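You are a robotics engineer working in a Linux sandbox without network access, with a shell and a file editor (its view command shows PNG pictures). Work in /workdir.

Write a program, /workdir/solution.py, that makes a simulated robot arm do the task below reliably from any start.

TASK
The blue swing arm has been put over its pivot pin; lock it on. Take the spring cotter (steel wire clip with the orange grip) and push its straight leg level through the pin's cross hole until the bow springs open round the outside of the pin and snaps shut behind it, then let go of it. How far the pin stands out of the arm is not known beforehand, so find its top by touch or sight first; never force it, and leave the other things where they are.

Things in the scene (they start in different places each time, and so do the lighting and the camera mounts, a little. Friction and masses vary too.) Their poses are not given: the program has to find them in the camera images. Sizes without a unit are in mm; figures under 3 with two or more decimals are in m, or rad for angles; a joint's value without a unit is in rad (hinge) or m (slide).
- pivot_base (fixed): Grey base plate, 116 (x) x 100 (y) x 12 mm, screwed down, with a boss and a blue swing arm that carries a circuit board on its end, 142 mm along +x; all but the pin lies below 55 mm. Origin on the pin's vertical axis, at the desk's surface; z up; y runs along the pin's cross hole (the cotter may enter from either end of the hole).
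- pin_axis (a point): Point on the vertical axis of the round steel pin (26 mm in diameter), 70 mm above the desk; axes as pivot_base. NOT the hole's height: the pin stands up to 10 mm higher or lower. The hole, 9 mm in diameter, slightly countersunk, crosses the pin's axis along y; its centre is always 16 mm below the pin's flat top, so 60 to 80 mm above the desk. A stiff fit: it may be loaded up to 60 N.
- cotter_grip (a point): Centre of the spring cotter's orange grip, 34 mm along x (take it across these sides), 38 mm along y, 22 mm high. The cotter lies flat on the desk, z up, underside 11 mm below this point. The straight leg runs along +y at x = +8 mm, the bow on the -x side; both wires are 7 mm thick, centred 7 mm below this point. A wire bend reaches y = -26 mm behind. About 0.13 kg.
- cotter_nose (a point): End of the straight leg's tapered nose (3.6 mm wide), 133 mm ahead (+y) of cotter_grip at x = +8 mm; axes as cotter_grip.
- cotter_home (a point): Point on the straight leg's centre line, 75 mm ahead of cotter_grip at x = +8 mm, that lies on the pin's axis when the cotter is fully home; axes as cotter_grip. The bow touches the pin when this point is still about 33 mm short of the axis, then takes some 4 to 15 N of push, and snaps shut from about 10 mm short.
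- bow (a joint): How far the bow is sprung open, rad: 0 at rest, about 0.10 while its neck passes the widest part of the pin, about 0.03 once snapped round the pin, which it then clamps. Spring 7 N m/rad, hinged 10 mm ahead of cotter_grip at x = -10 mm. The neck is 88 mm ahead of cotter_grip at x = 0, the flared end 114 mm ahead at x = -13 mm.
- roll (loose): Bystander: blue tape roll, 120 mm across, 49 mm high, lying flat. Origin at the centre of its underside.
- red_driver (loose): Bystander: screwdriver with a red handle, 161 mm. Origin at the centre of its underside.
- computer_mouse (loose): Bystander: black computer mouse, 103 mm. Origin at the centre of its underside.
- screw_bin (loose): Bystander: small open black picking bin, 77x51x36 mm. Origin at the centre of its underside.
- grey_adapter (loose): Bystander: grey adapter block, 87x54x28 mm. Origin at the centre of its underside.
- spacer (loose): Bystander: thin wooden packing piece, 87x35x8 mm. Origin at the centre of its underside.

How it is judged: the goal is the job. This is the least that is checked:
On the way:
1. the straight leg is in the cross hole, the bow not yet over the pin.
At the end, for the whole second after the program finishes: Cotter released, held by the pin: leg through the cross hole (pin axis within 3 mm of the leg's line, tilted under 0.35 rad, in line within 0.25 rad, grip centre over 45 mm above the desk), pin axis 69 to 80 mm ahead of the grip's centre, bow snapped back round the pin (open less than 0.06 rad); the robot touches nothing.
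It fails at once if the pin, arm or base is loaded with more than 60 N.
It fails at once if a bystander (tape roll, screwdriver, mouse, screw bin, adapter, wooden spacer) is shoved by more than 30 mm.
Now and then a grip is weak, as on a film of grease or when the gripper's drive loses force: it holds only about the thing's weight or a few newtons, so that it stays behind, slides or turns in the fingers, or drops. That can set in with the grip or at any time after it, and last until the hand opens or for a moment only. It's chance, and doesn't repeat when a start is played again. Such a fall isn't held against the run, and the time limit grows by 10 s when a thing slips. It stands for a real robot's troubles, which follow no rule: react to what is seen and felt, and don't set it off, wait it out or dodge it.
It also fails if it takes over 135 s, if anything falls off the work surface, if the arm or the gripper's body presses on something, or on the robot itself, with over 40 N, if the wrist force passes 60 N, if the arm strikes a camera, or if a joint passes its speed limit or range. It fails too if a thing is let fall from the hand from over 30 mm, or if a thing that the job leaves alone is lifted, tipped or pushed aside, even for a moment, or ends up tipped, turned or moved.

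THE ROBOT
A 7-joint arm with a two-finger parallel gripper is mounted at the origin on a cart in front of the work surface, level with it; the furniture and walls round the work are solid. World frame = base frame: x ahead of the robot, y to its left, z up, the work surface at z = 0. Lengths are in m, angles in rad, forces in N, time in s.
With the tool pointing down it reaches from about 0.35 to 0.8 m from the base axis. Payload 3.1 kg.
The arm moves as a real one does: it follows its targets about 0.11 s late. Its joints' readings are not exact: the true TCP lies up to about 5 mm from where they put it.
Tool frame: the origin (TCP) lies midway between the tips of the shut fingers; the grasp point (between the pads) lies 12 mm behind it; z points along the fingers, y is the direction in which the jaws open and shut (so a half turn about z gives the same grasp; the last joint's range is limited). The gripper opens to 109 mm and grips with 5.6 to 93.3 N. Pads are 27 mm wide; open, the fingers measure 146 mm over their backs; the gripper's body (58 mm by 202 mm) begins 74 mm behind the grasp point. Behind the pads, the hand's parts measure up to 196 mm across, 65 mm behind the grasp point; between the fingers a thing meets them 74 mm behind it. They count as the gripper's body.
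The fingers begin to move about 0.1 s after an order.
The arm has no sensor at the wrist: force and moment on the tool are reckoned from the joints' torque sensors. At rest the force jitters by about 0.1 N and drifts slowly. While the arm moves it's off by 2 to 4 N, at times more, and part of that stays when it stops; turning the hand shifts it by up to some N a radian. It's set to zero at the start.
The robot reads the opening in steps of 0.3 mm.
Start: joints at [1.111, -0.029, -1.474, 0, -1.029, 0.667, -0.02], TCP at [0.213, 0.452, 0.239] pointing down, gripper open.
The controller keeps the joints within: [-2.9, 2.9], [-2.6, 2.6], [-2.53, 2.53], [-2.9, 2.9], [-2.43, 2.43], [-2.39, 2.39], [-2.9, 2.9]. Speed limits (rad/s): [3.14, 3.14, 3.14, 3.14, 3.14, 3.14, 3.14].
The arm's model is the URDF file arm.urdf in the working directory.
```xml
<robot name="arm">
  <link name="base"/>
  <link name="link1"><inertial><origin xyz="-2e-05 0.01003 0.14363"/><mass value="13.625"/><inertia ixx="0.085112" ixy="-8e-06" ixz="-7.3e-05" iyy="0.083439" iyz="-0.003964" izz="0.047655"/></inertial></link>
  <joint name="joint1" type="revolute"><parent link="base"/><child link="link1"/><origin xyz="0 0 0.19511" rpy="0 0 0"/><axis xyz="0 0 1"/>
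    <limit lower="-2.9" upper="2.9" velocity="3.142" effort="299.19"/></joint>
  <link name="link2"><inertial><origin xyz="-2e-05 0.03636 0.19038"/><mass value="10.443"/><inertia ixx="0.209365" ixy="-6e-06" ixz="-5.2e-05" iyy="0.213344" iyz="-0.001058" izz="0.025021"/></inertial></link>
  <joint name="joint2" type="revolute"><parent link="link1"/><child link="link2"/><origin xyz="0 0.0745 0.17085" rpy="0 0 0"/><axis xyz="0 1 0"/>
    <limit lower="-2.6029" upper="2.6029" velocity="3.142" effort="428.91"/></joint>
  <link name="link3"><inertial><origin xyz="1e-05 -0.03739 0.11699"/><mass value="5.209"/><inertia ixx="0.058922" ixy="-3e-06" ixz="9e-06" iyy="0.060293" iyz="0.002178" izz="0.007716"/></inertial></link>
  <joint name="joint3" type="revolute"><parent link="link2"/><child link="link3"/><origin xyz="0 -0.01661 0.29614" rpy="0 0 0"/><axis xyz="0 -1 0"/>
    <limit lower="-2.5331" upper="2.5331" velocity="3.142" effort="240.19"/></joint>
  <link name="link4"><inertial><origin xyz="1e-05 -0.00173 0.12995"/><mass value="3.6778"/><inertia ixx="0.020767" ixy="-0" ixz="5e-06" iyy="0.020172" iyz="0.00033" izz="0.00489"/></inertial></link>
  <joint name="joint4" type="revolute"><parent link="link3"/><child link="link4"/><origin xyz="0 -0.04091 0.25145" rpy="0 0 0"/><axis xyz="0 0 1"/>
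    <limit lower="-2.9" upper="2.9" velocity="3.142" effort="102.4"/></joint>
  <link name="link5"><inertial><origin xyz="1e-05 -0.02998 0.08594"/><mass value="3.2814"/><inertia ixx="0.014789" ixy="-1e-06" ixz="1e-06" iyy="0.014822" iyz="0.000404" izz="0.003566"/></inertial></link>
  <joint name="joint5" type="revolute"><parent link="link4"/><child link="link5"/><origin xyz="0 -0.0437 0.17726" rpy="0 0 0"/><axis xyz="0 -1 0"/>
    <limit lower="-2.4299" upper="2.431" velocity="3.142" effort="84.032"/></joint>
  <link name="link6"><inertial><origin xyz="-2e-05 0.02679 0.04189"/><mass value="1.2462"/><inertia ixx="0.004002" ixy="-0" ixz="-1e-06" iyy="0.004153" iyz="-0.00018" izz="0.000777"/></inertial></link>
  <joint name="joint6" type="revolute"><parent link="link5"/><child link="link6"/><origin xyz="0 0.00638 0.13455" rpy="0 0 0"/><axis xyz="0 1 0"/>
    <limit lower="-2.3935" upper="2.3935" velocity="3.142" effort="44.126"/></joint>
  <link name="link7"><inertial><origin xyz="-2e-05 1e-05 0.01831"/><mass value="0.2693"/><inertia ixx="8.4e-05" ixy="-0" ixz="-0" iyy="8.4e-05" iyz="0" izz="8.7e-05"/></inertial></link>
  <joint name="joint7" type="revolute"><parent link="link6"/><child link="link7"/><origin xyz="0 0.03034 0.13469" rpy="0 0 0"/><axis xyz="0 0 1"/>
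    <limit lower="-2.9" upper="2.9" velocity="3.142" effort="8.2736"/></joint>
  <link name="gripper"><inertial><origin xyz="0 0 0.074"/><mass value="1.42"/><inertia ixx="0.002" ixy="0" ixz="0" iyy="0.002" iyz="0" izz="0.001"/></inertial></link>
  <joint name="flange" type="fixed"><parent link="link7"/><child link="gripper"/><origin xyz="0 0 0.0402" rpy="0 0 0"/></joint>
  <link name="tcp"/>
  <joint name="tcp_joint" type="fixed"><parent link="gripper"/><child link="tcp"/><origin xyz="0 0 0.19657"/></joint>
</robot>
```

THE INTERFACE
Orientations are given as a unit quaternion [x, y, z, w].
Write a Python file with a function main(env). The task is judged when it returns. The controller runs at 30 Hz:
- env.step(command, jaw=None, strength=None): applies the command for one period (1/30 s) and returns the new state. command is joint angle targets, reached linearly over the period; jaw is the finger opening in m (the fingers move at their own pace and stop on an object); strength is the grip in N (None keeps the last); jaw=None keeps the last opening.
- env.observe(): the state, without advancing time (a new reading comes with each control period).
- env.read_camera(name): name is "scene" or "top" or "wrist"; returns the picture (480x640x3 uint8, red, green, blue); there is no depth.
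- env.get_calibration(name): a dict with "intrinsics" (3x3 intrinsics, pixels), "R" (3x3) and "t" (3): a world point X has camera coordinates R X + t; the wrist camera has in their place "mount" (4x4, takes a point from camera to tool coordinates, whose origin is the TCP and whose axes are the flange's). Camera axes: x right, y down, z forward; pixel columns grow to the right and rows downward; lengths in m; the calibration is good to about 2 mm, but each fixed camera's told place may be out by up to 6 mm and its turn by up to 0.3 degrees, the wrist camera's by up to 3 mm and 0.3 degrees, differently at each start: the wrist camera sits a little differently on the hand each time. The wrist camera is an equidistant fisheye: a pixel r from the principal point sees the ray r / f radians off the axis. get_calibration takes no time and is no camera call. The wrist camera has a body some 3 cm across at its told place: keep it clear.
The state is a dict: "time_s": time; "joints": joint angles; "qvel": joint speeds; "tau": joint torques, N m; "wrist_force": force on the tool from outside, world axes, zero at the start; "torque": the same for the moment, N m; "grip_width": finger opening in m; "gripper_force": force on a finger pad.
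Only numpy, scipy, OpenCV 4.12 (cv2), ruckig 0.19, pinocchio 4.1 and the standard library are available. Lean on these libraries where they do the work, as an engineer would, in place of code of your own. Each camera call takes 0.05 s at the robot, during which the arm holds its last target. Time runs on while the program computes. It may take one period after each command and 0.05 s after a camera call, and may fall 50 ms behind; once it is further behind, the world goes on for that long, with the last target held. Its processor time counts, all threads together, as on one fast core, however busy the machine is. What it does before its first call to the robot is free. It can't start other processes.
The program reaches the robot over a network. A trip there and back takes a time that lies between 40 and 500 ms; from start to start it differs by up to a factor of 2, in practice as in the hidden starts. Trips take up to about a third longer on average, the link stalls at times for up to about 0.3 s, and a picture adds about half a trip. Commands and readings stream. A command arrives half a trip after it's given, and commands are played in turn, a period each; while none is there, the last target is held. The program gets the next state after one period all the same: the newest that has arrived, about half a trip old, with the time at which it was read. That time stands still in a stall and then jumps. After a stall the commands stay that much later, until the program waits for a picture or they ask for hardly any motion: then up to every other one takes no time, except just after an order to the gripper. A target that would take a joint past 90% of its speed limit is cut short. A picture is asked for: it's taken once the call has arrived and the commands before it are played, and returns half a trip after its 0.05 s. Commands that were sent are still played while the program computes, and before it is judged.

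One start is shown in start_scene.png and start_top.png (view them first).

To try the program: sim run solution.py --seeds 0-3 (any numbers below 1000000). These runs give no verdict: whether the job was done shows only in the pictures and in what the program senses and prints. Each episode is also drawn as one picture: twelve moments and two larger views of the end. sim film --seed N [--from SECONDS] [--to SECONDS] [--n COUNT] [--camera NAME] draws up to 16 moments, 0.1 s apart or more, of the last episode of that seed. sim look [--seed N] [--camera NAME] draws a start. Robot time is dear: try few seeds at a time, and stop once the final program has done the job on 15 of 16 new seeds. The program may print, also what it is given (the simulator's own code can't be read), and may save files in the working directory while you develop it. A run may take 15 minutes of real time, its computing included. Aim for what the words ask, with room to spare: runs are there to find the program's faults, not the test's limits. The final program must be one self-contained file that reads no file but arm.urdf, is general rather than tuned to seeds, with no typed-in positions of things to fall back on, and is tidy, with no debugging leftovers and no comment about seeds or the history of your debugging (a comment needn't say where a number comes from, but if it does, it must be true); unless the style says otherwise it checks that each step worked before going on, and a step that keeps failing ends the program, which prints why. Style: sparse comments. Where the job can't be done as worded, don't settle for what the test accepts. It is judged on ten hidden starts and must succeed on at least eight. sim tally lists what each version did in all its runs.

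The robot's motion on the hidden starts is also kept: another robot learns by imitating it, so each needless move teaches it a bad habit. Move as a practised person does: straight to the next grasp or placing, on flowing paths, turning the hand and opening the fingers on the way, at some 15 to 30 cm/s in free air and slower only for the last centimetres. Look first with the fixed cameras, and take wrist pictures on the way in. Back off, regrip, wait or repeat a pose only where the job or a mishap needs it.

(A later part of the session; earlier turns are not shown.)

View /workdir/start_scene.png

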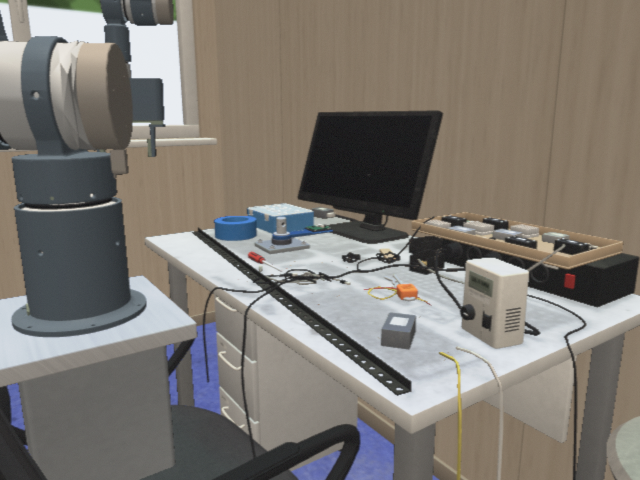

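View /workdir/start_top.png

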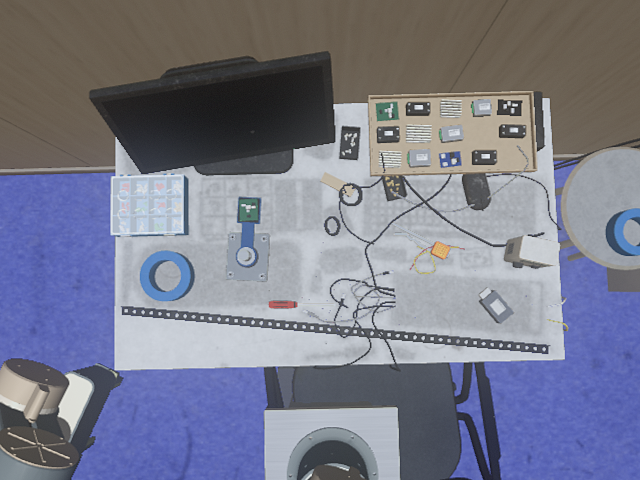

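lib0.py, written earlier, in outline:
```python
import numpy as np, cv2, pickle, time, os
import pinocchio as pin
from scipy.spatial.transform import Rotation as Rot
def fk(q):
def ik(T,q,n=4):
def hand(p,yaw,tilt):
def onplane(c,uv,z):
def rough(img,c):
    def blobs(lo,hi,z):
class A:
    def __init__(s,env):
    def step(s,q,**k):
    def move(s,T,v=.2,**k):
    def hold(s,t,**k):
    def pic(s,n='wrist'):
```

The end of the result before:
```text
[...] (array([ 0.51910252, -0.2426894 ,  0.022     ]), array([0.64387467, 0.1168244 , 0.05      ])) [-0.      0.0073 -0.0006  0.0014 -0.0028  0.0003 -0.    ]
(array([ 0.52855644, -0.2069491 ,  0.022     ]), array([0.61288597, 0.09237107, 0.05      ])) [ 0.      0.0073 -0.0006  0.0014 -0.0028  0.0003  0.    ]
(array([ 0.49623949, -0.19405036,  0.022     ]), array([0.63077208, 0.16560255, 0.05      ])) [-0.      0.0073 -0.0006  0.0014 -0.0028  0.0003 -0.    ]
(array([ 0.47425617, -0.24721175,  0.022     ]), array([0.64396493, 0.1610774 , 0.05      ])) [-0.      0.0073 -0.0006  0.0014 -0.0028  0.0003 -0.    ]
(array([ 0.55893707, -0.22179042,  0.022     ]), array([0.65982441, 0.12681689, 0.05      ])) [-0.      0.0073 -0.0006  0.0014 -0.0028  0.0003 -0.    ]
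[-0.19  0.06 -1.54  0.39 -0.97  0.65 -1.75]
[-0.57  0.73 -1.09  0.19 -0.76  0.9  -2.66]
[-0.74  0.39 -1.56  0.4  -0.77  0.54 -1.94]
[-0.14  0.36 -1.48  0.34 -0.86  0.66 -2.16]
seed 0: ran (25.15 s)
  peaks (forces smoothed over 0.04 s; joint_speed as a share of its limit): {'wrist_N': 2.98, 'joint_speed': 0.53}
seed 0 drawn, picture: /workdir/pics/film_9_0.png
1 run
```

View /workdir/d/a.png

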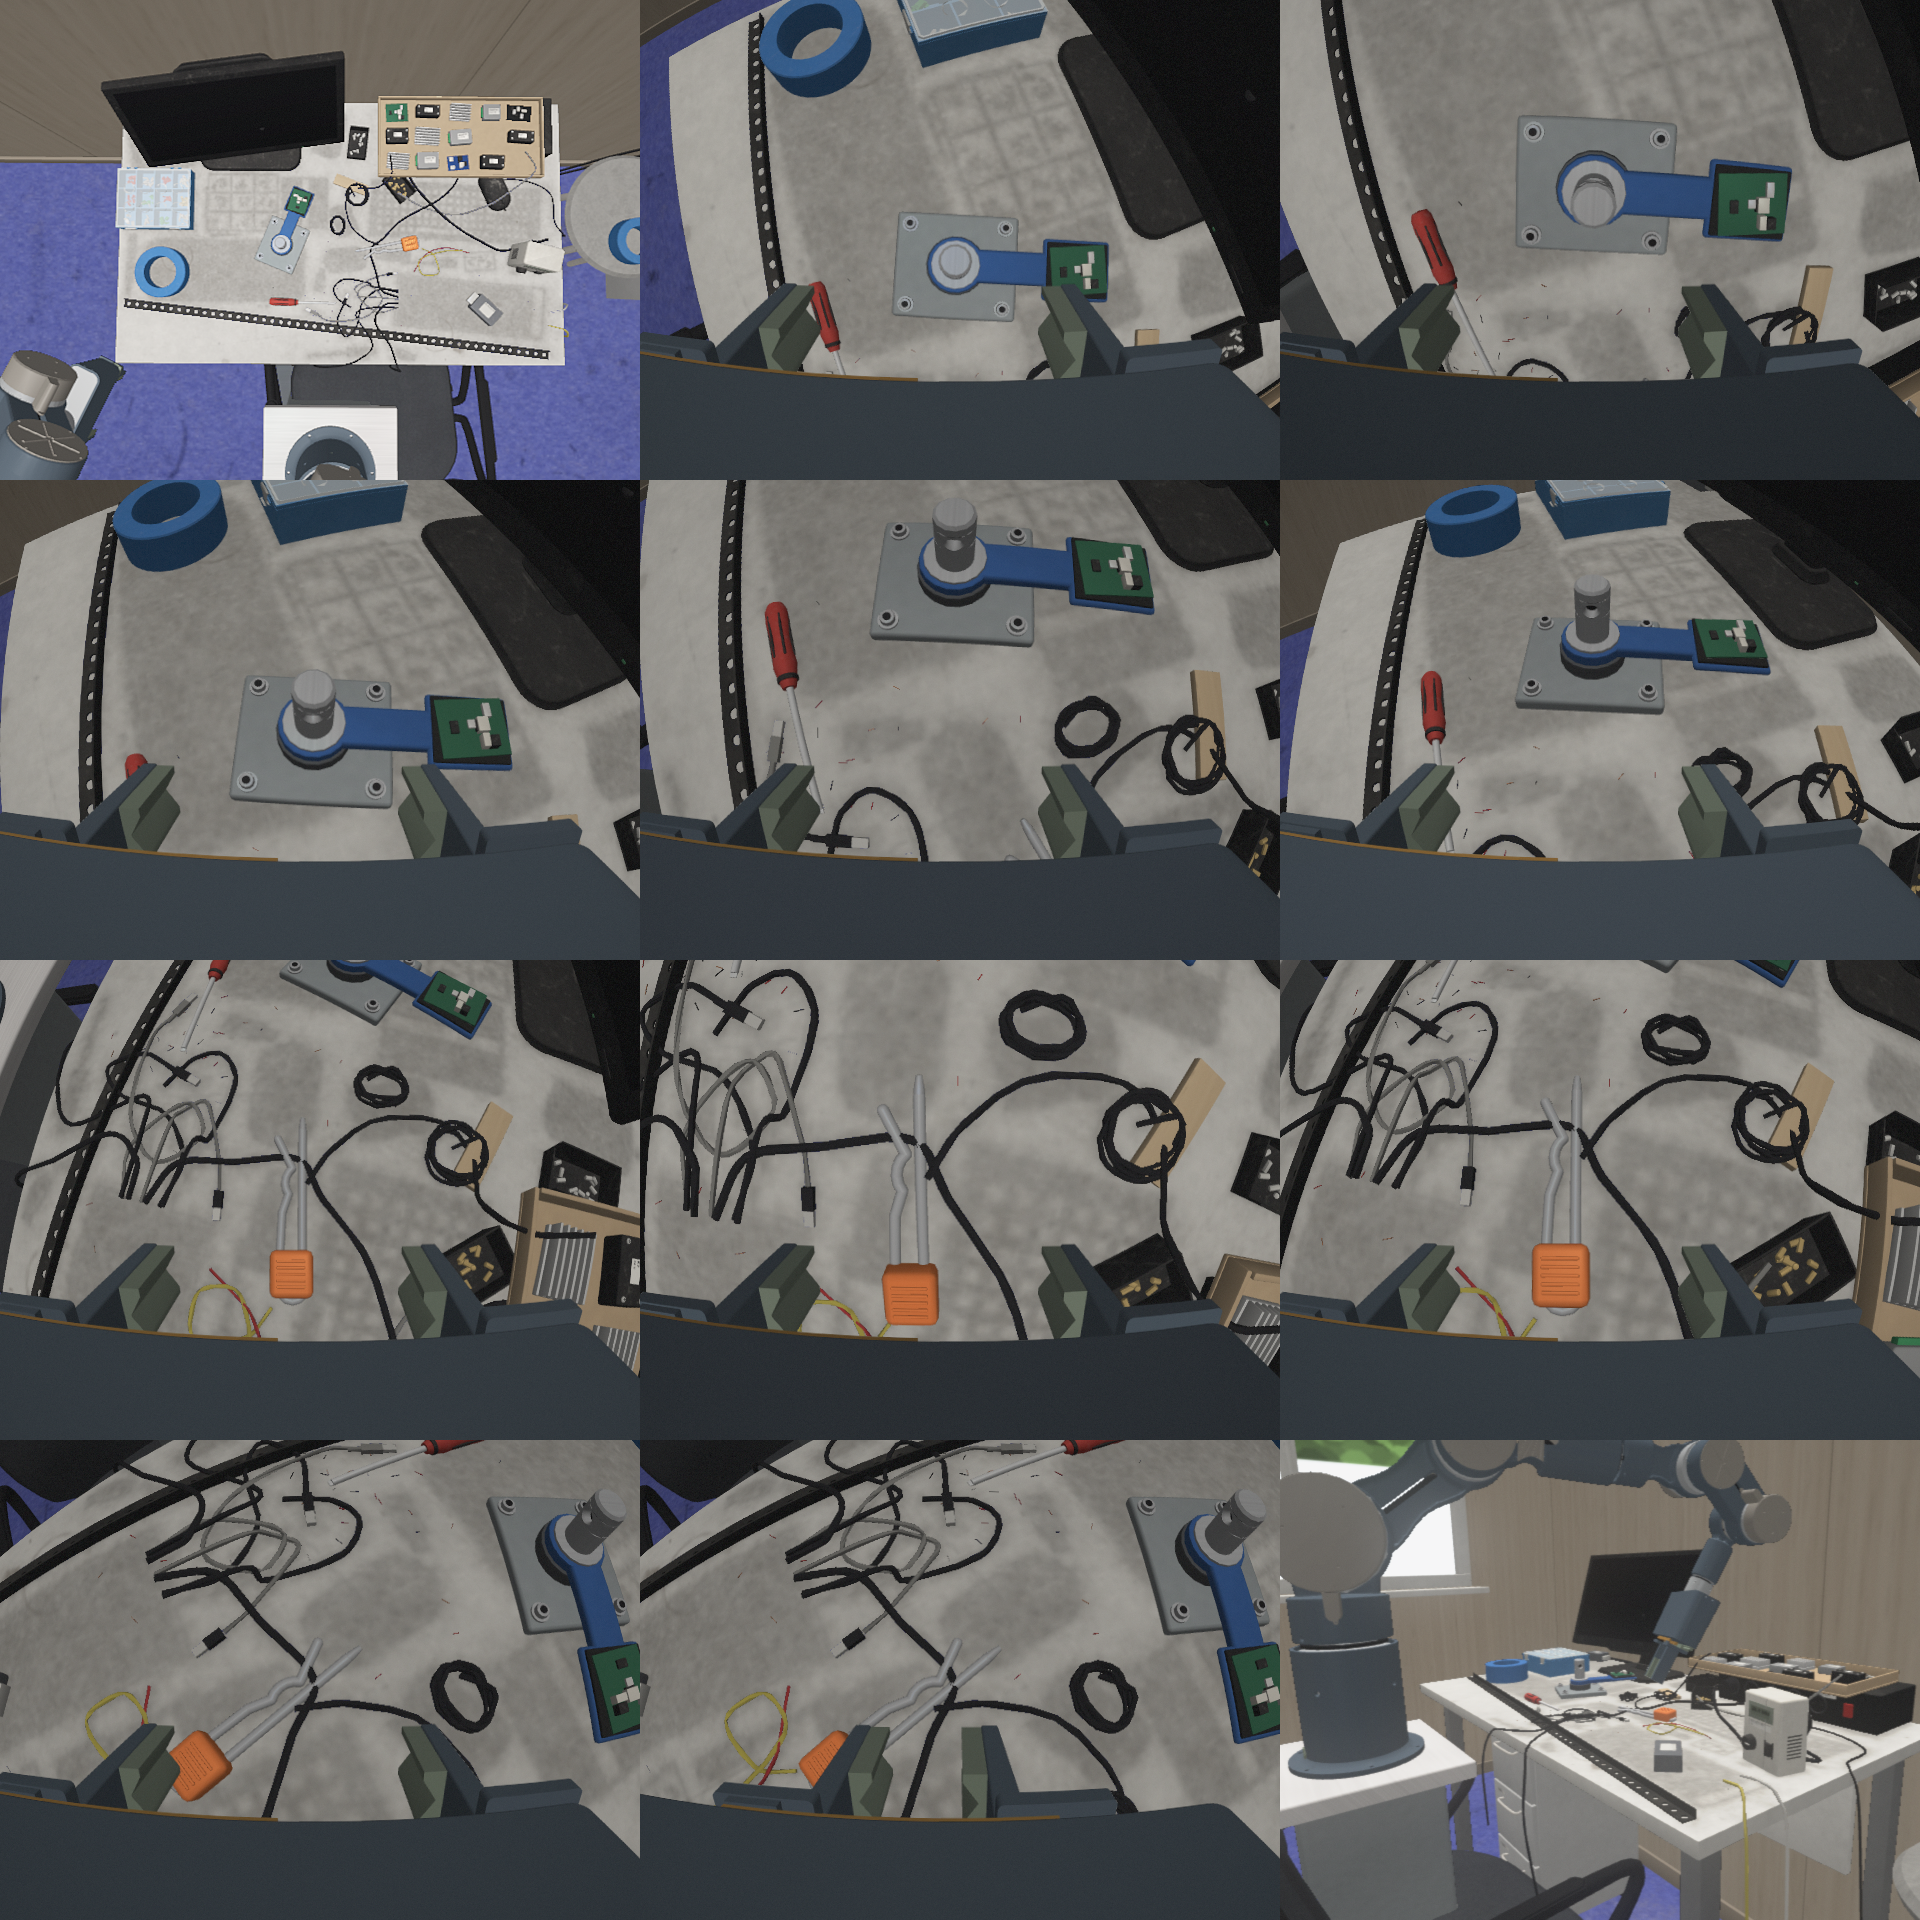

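```bash
cd /workdir; python3 -c "
import pickle,cv2,numpy as np
d=pickle.load(open('d/e1.pkl','rb'));I=[p[1][...,::-1] for p in d['pics']]
def z(i,x,y,w=320,h=200,s=3): return cv2.convertScaleAbs(cv2.resize(I[i][y:y+h,x:x+w],None,fx=s,fy=s,interpolation=cv2.INTER_CUBIC),alpha=1.4)
cv2.imwrite('d/a.png',np.vstack([np.hstack([z(2,215,85),z(3,210,160)]),np.hstack([z(4,210,0),z(5,200,70)]),np.hstack([z(7,170,100,160,300,3)[:900],z(8,200,100,160,300,3),z(10,100,150,320,300)])]))
for p in d['pics']: print((p[3]['joints']-p[2]).round(4),p[3]['wrist_force'].round(2),p[3]['time_s'],p[3]['grip_width'])
"
```

View /workdir/d/a.png

View /workdir/pics/film_9_0.png

```text
[ 0.  0.  0.  0. -0.  0. -0.] [-0.08 -0.12 -0.05] 0.4917 0.109383
[ 0.     -0.      0.      0.     -0.     -0.     -0.0001] [-1.97  1.06  0.64] 5.1333 0.109383
[-0.0019 -0.0011  0.0005  0.0002  0.0002 -0.0001 -0.    ] [-0.73  1.17 -0.99] 6.85 0.109383
[ 0.0012 -0.001   0.     -0.0003  0.0002 -0.0001  0.    ] [-2.18 -0.99  3.7 ] 8.9917 0.109383
[-0.      0.0005 -0.0001  0.0002 -0.0001  0.0001 -0.    ] [-1.01  1.18  2.77] 10.7667 0.109383
[ 0.0015 -0.0016  0.0006 -0.0002  0.0002 -0.0002  0.    ] [-0.71 -1.28  2.61] 12.5417 0.109383
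[-0.0001  0.0001 -0.0002  0.0001 -0.0002  0.0003  0.    ] [-4.56 -0.82  1.35] 15.05 0.109383
[-0.0019  0.0002  0.0012  0.      0.0003  0.0002 -0.    ] [-4.53  0.56 -0.61] 16.8333 0.109383
[ 0.0018 -0.0019 -0.0004 -0.0002 -0.0001 -0.0003  0.    ] [-3.78 -1.17  1.48] 18.6083 0.109383
[-1.000e-04 -1.000e-04 -1.000e-04  1.000e-04 -0.000e+00 -0.000e+00
  1.396e-01] [-5.53 -4.59  1.56] 21.2167 0.109383
[ 0.000e+00 -0.000e+00  0.000e+00 -1.000e-04  0.000e+00 -0.000e+00
  1.396e-01] [-5.58 -4.35  1.58] 22.925 0.033936
[ 0.000e+00  0.000e+00 -0.000e+00 -1.000e-04  0.000e+00  0.000e+00
  1.396e-01] [-5.68 -4.5   1.52] 23.6333 0.033936
```

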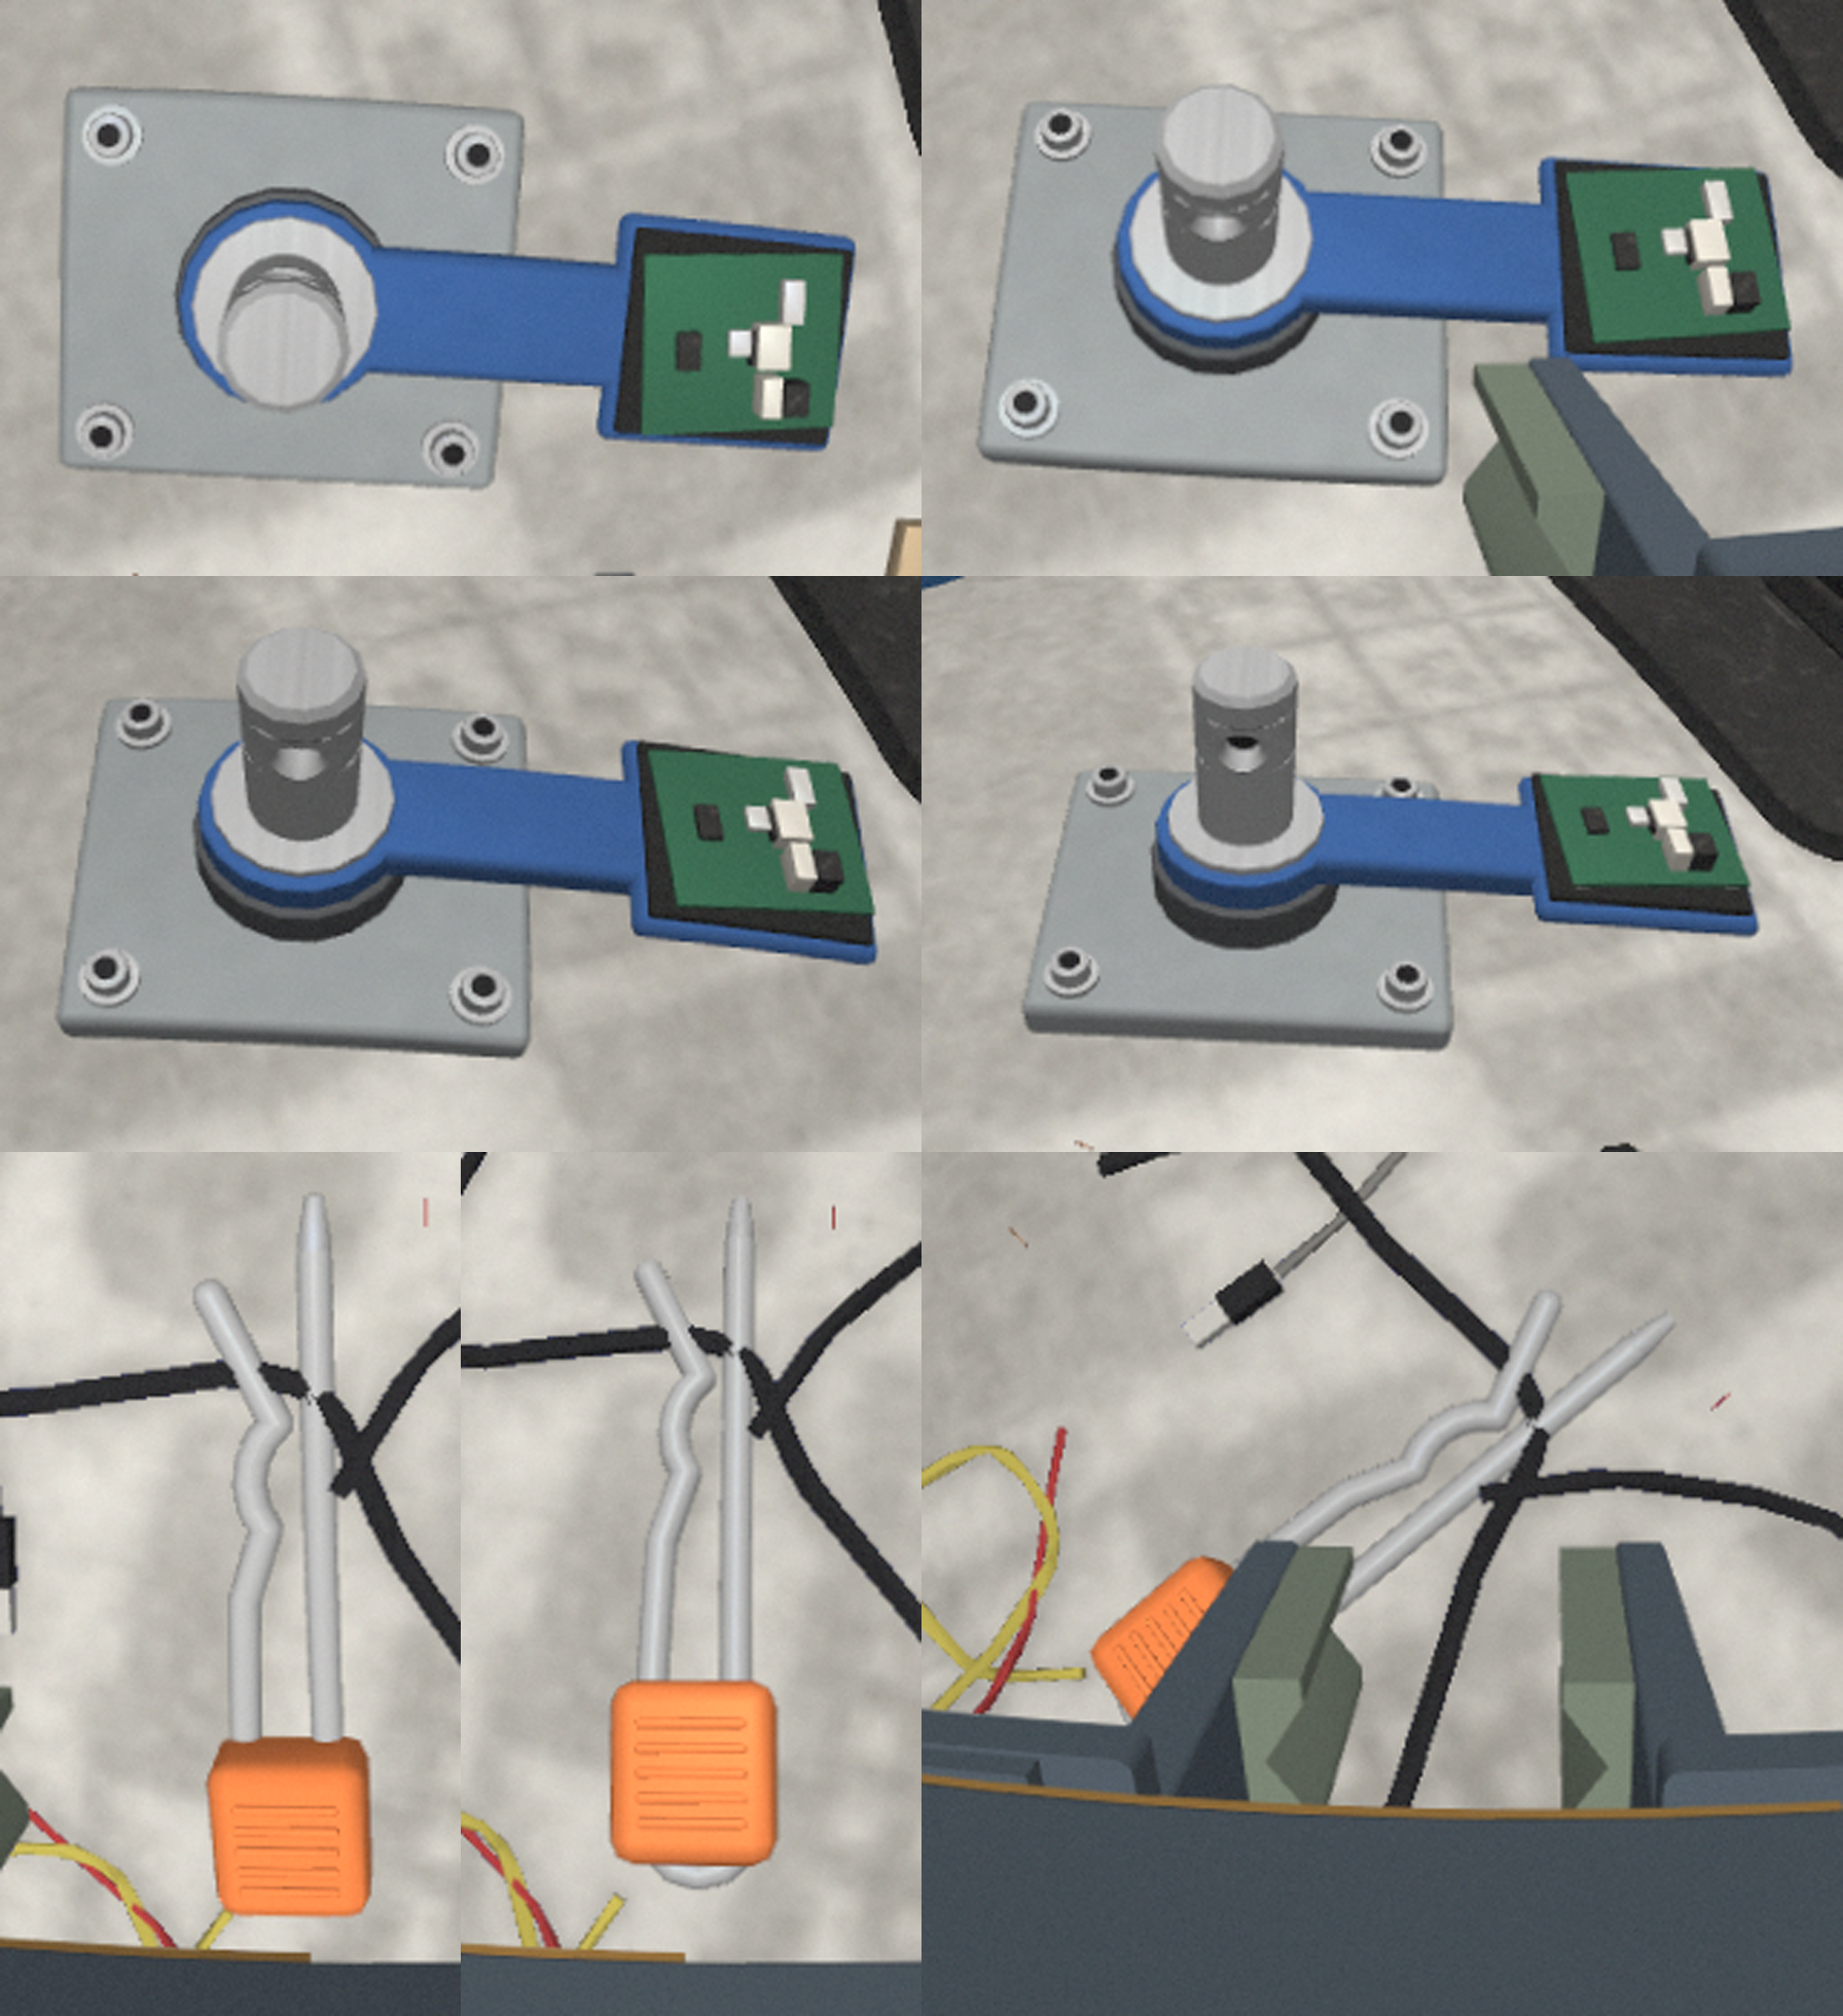

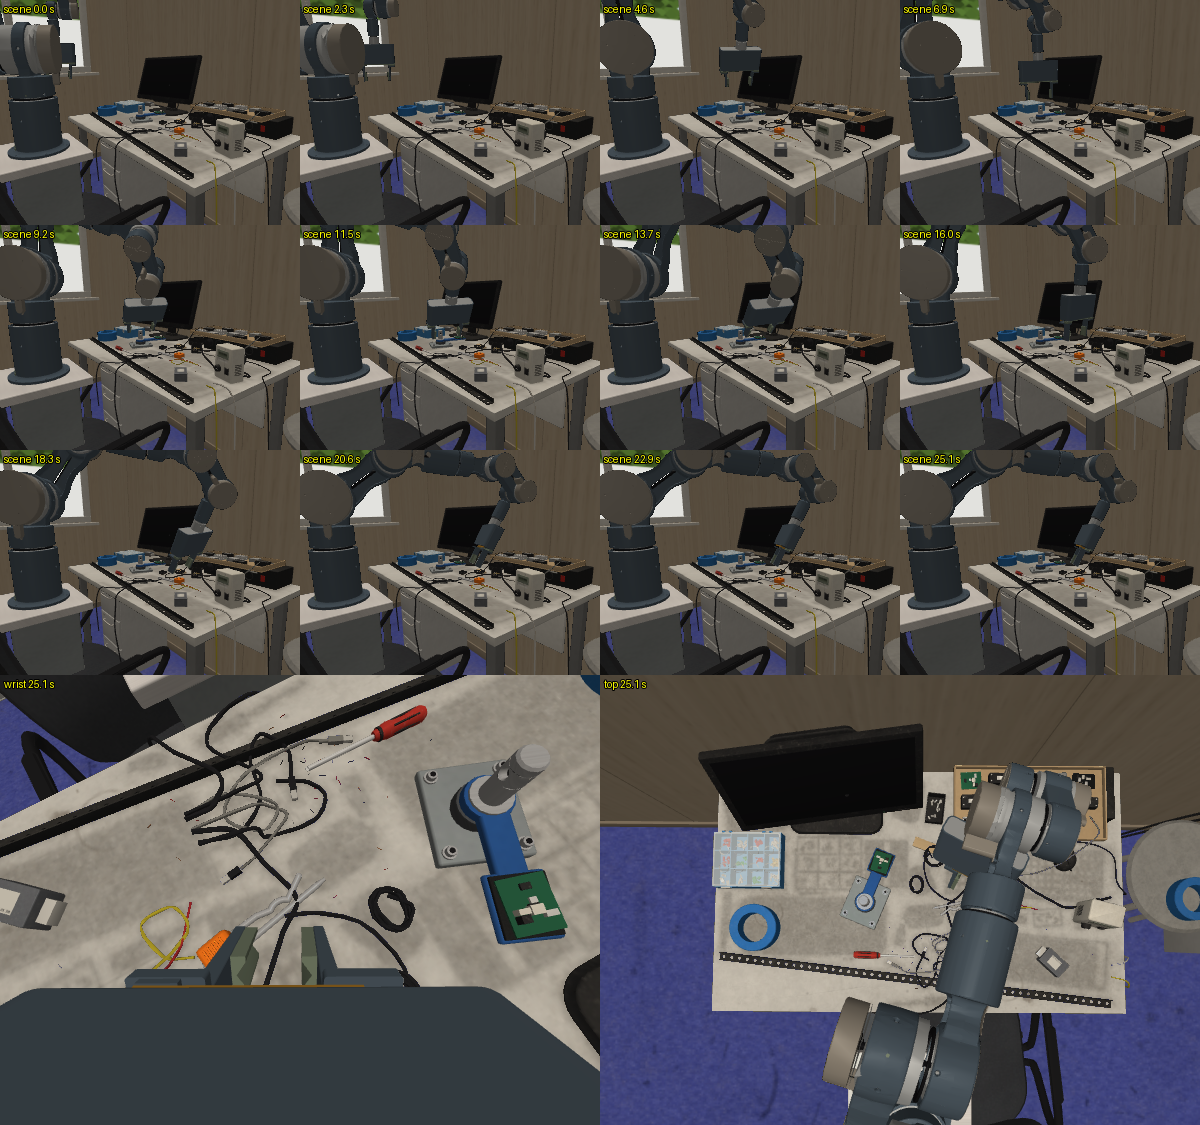

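```bash
cd /workdir; cat > g1.py <<'E'
from lib0 import *
from scipy.optimize import least_squares
d=pickle.load(open('d/e1.pkl','rb'));K=d['cal']['wrist']['intrinsics'];MO=d['cal']['wrist']['mount']
def proj(P):
    r=np.hypot(P[...,0],P[...,1]);th=np.arctan2(r,P[...,2]);return P[...,:2]*(K[0,0]*th/np.maximum(r,1e-9))[...,None]+K[:2,2]
def se3(v):
    T=np.eye(4);T[:3,:3]=pin.exp3(np.array(v[3:6],float));T[:3,3]=v[:3];return T
def ap(T,P): return P@T[:3,:3].T+T[:3,3]
inv=np.linalg.inv
guess={1:[(905-640,303),(1003-640,309),(1005-640,227),(911-640,223)],2:[(1530-1280,236),(1652-1280,242),(1661-1280,139),(1532-1280,132)],
3:[(246,780-480),(376,787-480),(376,689-480),(258,683-480)],4:[(886-640,616-480),(1018-640,622-480),(1018-640,533-480),(899-640,528-480)],5:[(1531-1280,687-480),(1649-1280,692-480),None,(1545-1280,620-480)]}
def cen(g,p):
    p=np.array(p,float)
    for it in range(4):
        w=cv2.getRectSubPix(g,(11,11),tuple(p));y,x=np.mgrid[-5:6,-5:6]
        m=np.clip(w.min()+.6*(np.percentile(w,60)-w.min())-w,0,None)*(x*x+y*y<=22)
        p=p+[(m*x).sum()/m.sum(),(m*y).sum()/m.sum()]
    return p
obs={i:[None if p is None else cen(d['pics'][i][1].astype(np.float32).mean(2),p) for p in guess[i]] for i in guess}
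TT={i:fk(p[3]['joints']) for i,p in enumerate(d['pics'])}
S=np.array([[-1,-1],[1,-1],[1,1],[-1,1]])
def res(v):
    W=se3([v[0],v[1],v[2],0,0,v[3]]);P=np.c_[S*v[4:6],np.zeros(4)];r=[]
    for i in obs:
        u=proj(ap(inv(TT[i]@MO@se3(v[6:12]))@W,P))
        r+=[u[k]-obs[i][k] for k in range(4) if obs[i][k] is not None]
    return np.r_[np.concatenate(r)/.2,v[6:9]/.002,v[9:12]/.005]
if __name__=='__main__':
    s=least_squares(res,[.525,.12,.018,-.35,.046,.038,0,0,0,0,0,0],x_scale=.001);print(s.x.round(4));print((s.fun*.2).round(2))
    for i in obs:
        def r1(v):
            u=proj(ap(inv(TT[i]@MO@se3(s.x[6:12]))@se3(v),np.c_[S*[.046,.038],np.zeros(4)]));return np.concatenate([u[k]-obs[i][k] for k in range(4) if obs[i][k] is not None])
        t=least_squares(r1,[.525,.12,.018,0,0,-.35]);print(i,t.x.round(4),t.fun.round(2))
    im=d['pics'][8][1].astype(int)
    for r in (140,200,230,260): print(r);print(im[r,262:310].T)
E
python3 g1.py
```

```text
[ 0.5368  0.1147  0.0233 -0.3884  0.045   0.038  -0.      0.0019 -0.0035
  0.0051  0.0074  0.0027]
[-0.58 -0.05 -0.29 -0.05 -0.45 -0.29 -0.49 -0.24 -0.99  0.04 -1.22  0.02
 -1.33  0.19 -0.85  0.08  0.38  0.04  0.78  0.27  0.83  0.17  0.37 -0.17
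 -0.18 -0.31 -0.12 -0.05 -0.3   0.22 -0.12 -0.16  1.17 -0.1   1.96  0.14
  1.43  0.19 -0.    0.19 -0.35  0.2   0.29  0.11]
1 [ 0.5371  0.1147  0.0174  0.0303 -0.0271 -0.3896] [-0.26 -0.6   0.31 -0.36  0.49  0.4  -0.54  0.56]
2 [ 0.5374  0.1141  0.0196 -0.0378  0.0036 -0.3874] [-0.73 -0.52  0.82 -0.45  0.    0.52 -0.09  0.45]
3 [ 0.537   0.1171  0.0172  0.0436 -0.0175 -0.3893] [ 0.27 -0.2  -0.24 -0.15  0.59  0.17 -0.61  0.19]
4 [ 0.5377  0.1174  0.0181  0.0347 -0.0168 -0.3906] [ 0.2  -0.09 -0.18 -0.07  0.35  0.08 -0.36  0.09]
5 [ 0.5374  0.1206  0.0177  0.0293 -0.0112 -0.3907] [ 0. -0.  0. -0.  0. -0.]
140
[[130 134 142 141 136 130 123 118 127 134 134 134 130 129 127 129 126 129
  129 130 130 132 132 133 134 135 137 135 137  89 110 125 133 140 146 141
  133 127 116 107 124 137 137 139 140 140 143 145]
 [130 134 141 141 136 132 123 117 124 131 131 131 128 127 125 127 124 126
  126 127 127 130 130 131 132 131 134 134 134  88 108 125 133 139 148 140
  134 127 117 107 123 136 135 135 137 138 140 142]
 [129 134 141 140 135 130 124 115 120 126 125 125 122 121 120 120 119 122
  121 122 122 124 125 126 126 126 127 128 129  87 109 124 133 139 146 139
  134 127 114 105 117 131 129 131 131 132 134 137]]
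200
[[137 136 138 138 136 133 125 104 120 131 137 145 149 142 131 123 112 101
  117 128 129 130 129 130 127 130 131 132 119 110 123 134 139 147 146 136
  129 119 103 118 135 134 132 133 134 133  89  26]
 [134 133 135 135 133 130 123 103 121 130 138 146 152 141 131 123 112 101
  115 125 126 129 127 128 124 127 129 130 116 110 124 134 140 150 147 135
  130 119 104 116 132 131 130 130 132 131  87  29]
 [129 127 129 130 127 125 119 103 120 130 137 146 152 140 131 123 112  99
  110 121 120 123 121 122 120 122 124 124 113 110 123 133 140 153 148 136
  129 119 103 113 127 126 124 125 125 124  86  30]]
230
[[131 130 129 124 117 129 137 142 149 148 139 125 120 107  90 109 133 132
  133 137 139 143 143 146 146 148 150 137 114 115 128 135 143 149 147 136
  127 119 101 135 150 149 150 150 150 147 147 148]
 [129 127 127 122 117 129 136 142 150 149 139 125 120 107  92 107 129 129
  131 135 136 140 141 143 145 146 147 134 114 116 128 134 145 151 146 134
  128 119 101 132 147 146 147 147 147 144 144 145]
 [124 123 121 119 116 128 135 142 152 150 138 124 120 108  90 104 124 124
  125 129 131 134 136 138 138 140 140 129 111 115 128 134 147 153 147 134
  127 118 100 127 141 141 142 141 142 140 140 139]]
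260
[[115 119 129 136 142 151 146 134 125 117 103 114 139 140 143 144 146 146
  148 148 147 149 150 149 149 150 149 130 112 118 129 134 146 147 141 135
  126 116 106 139 151 149 147 147 147 146 145 143]
 [113 118 130 136 143 153 146 135 124 116 103 113 136 137 141 141 144 143
  145 145 144 146 147 147 146 147 147 128 111 118 129 134 149 150 141 134
  126 116 105 136 147 147 144 143 143 144 142 140]
 [111 118 130 134 145 155 146 135 124 116 103 110 130 131 134 134 138 137
  139 140 139 140 141 141 141 142 142 124 110 117 129 133 151 153 141 134
  125 115 104 132 142 140 139 137 139 137 135 133]]
```

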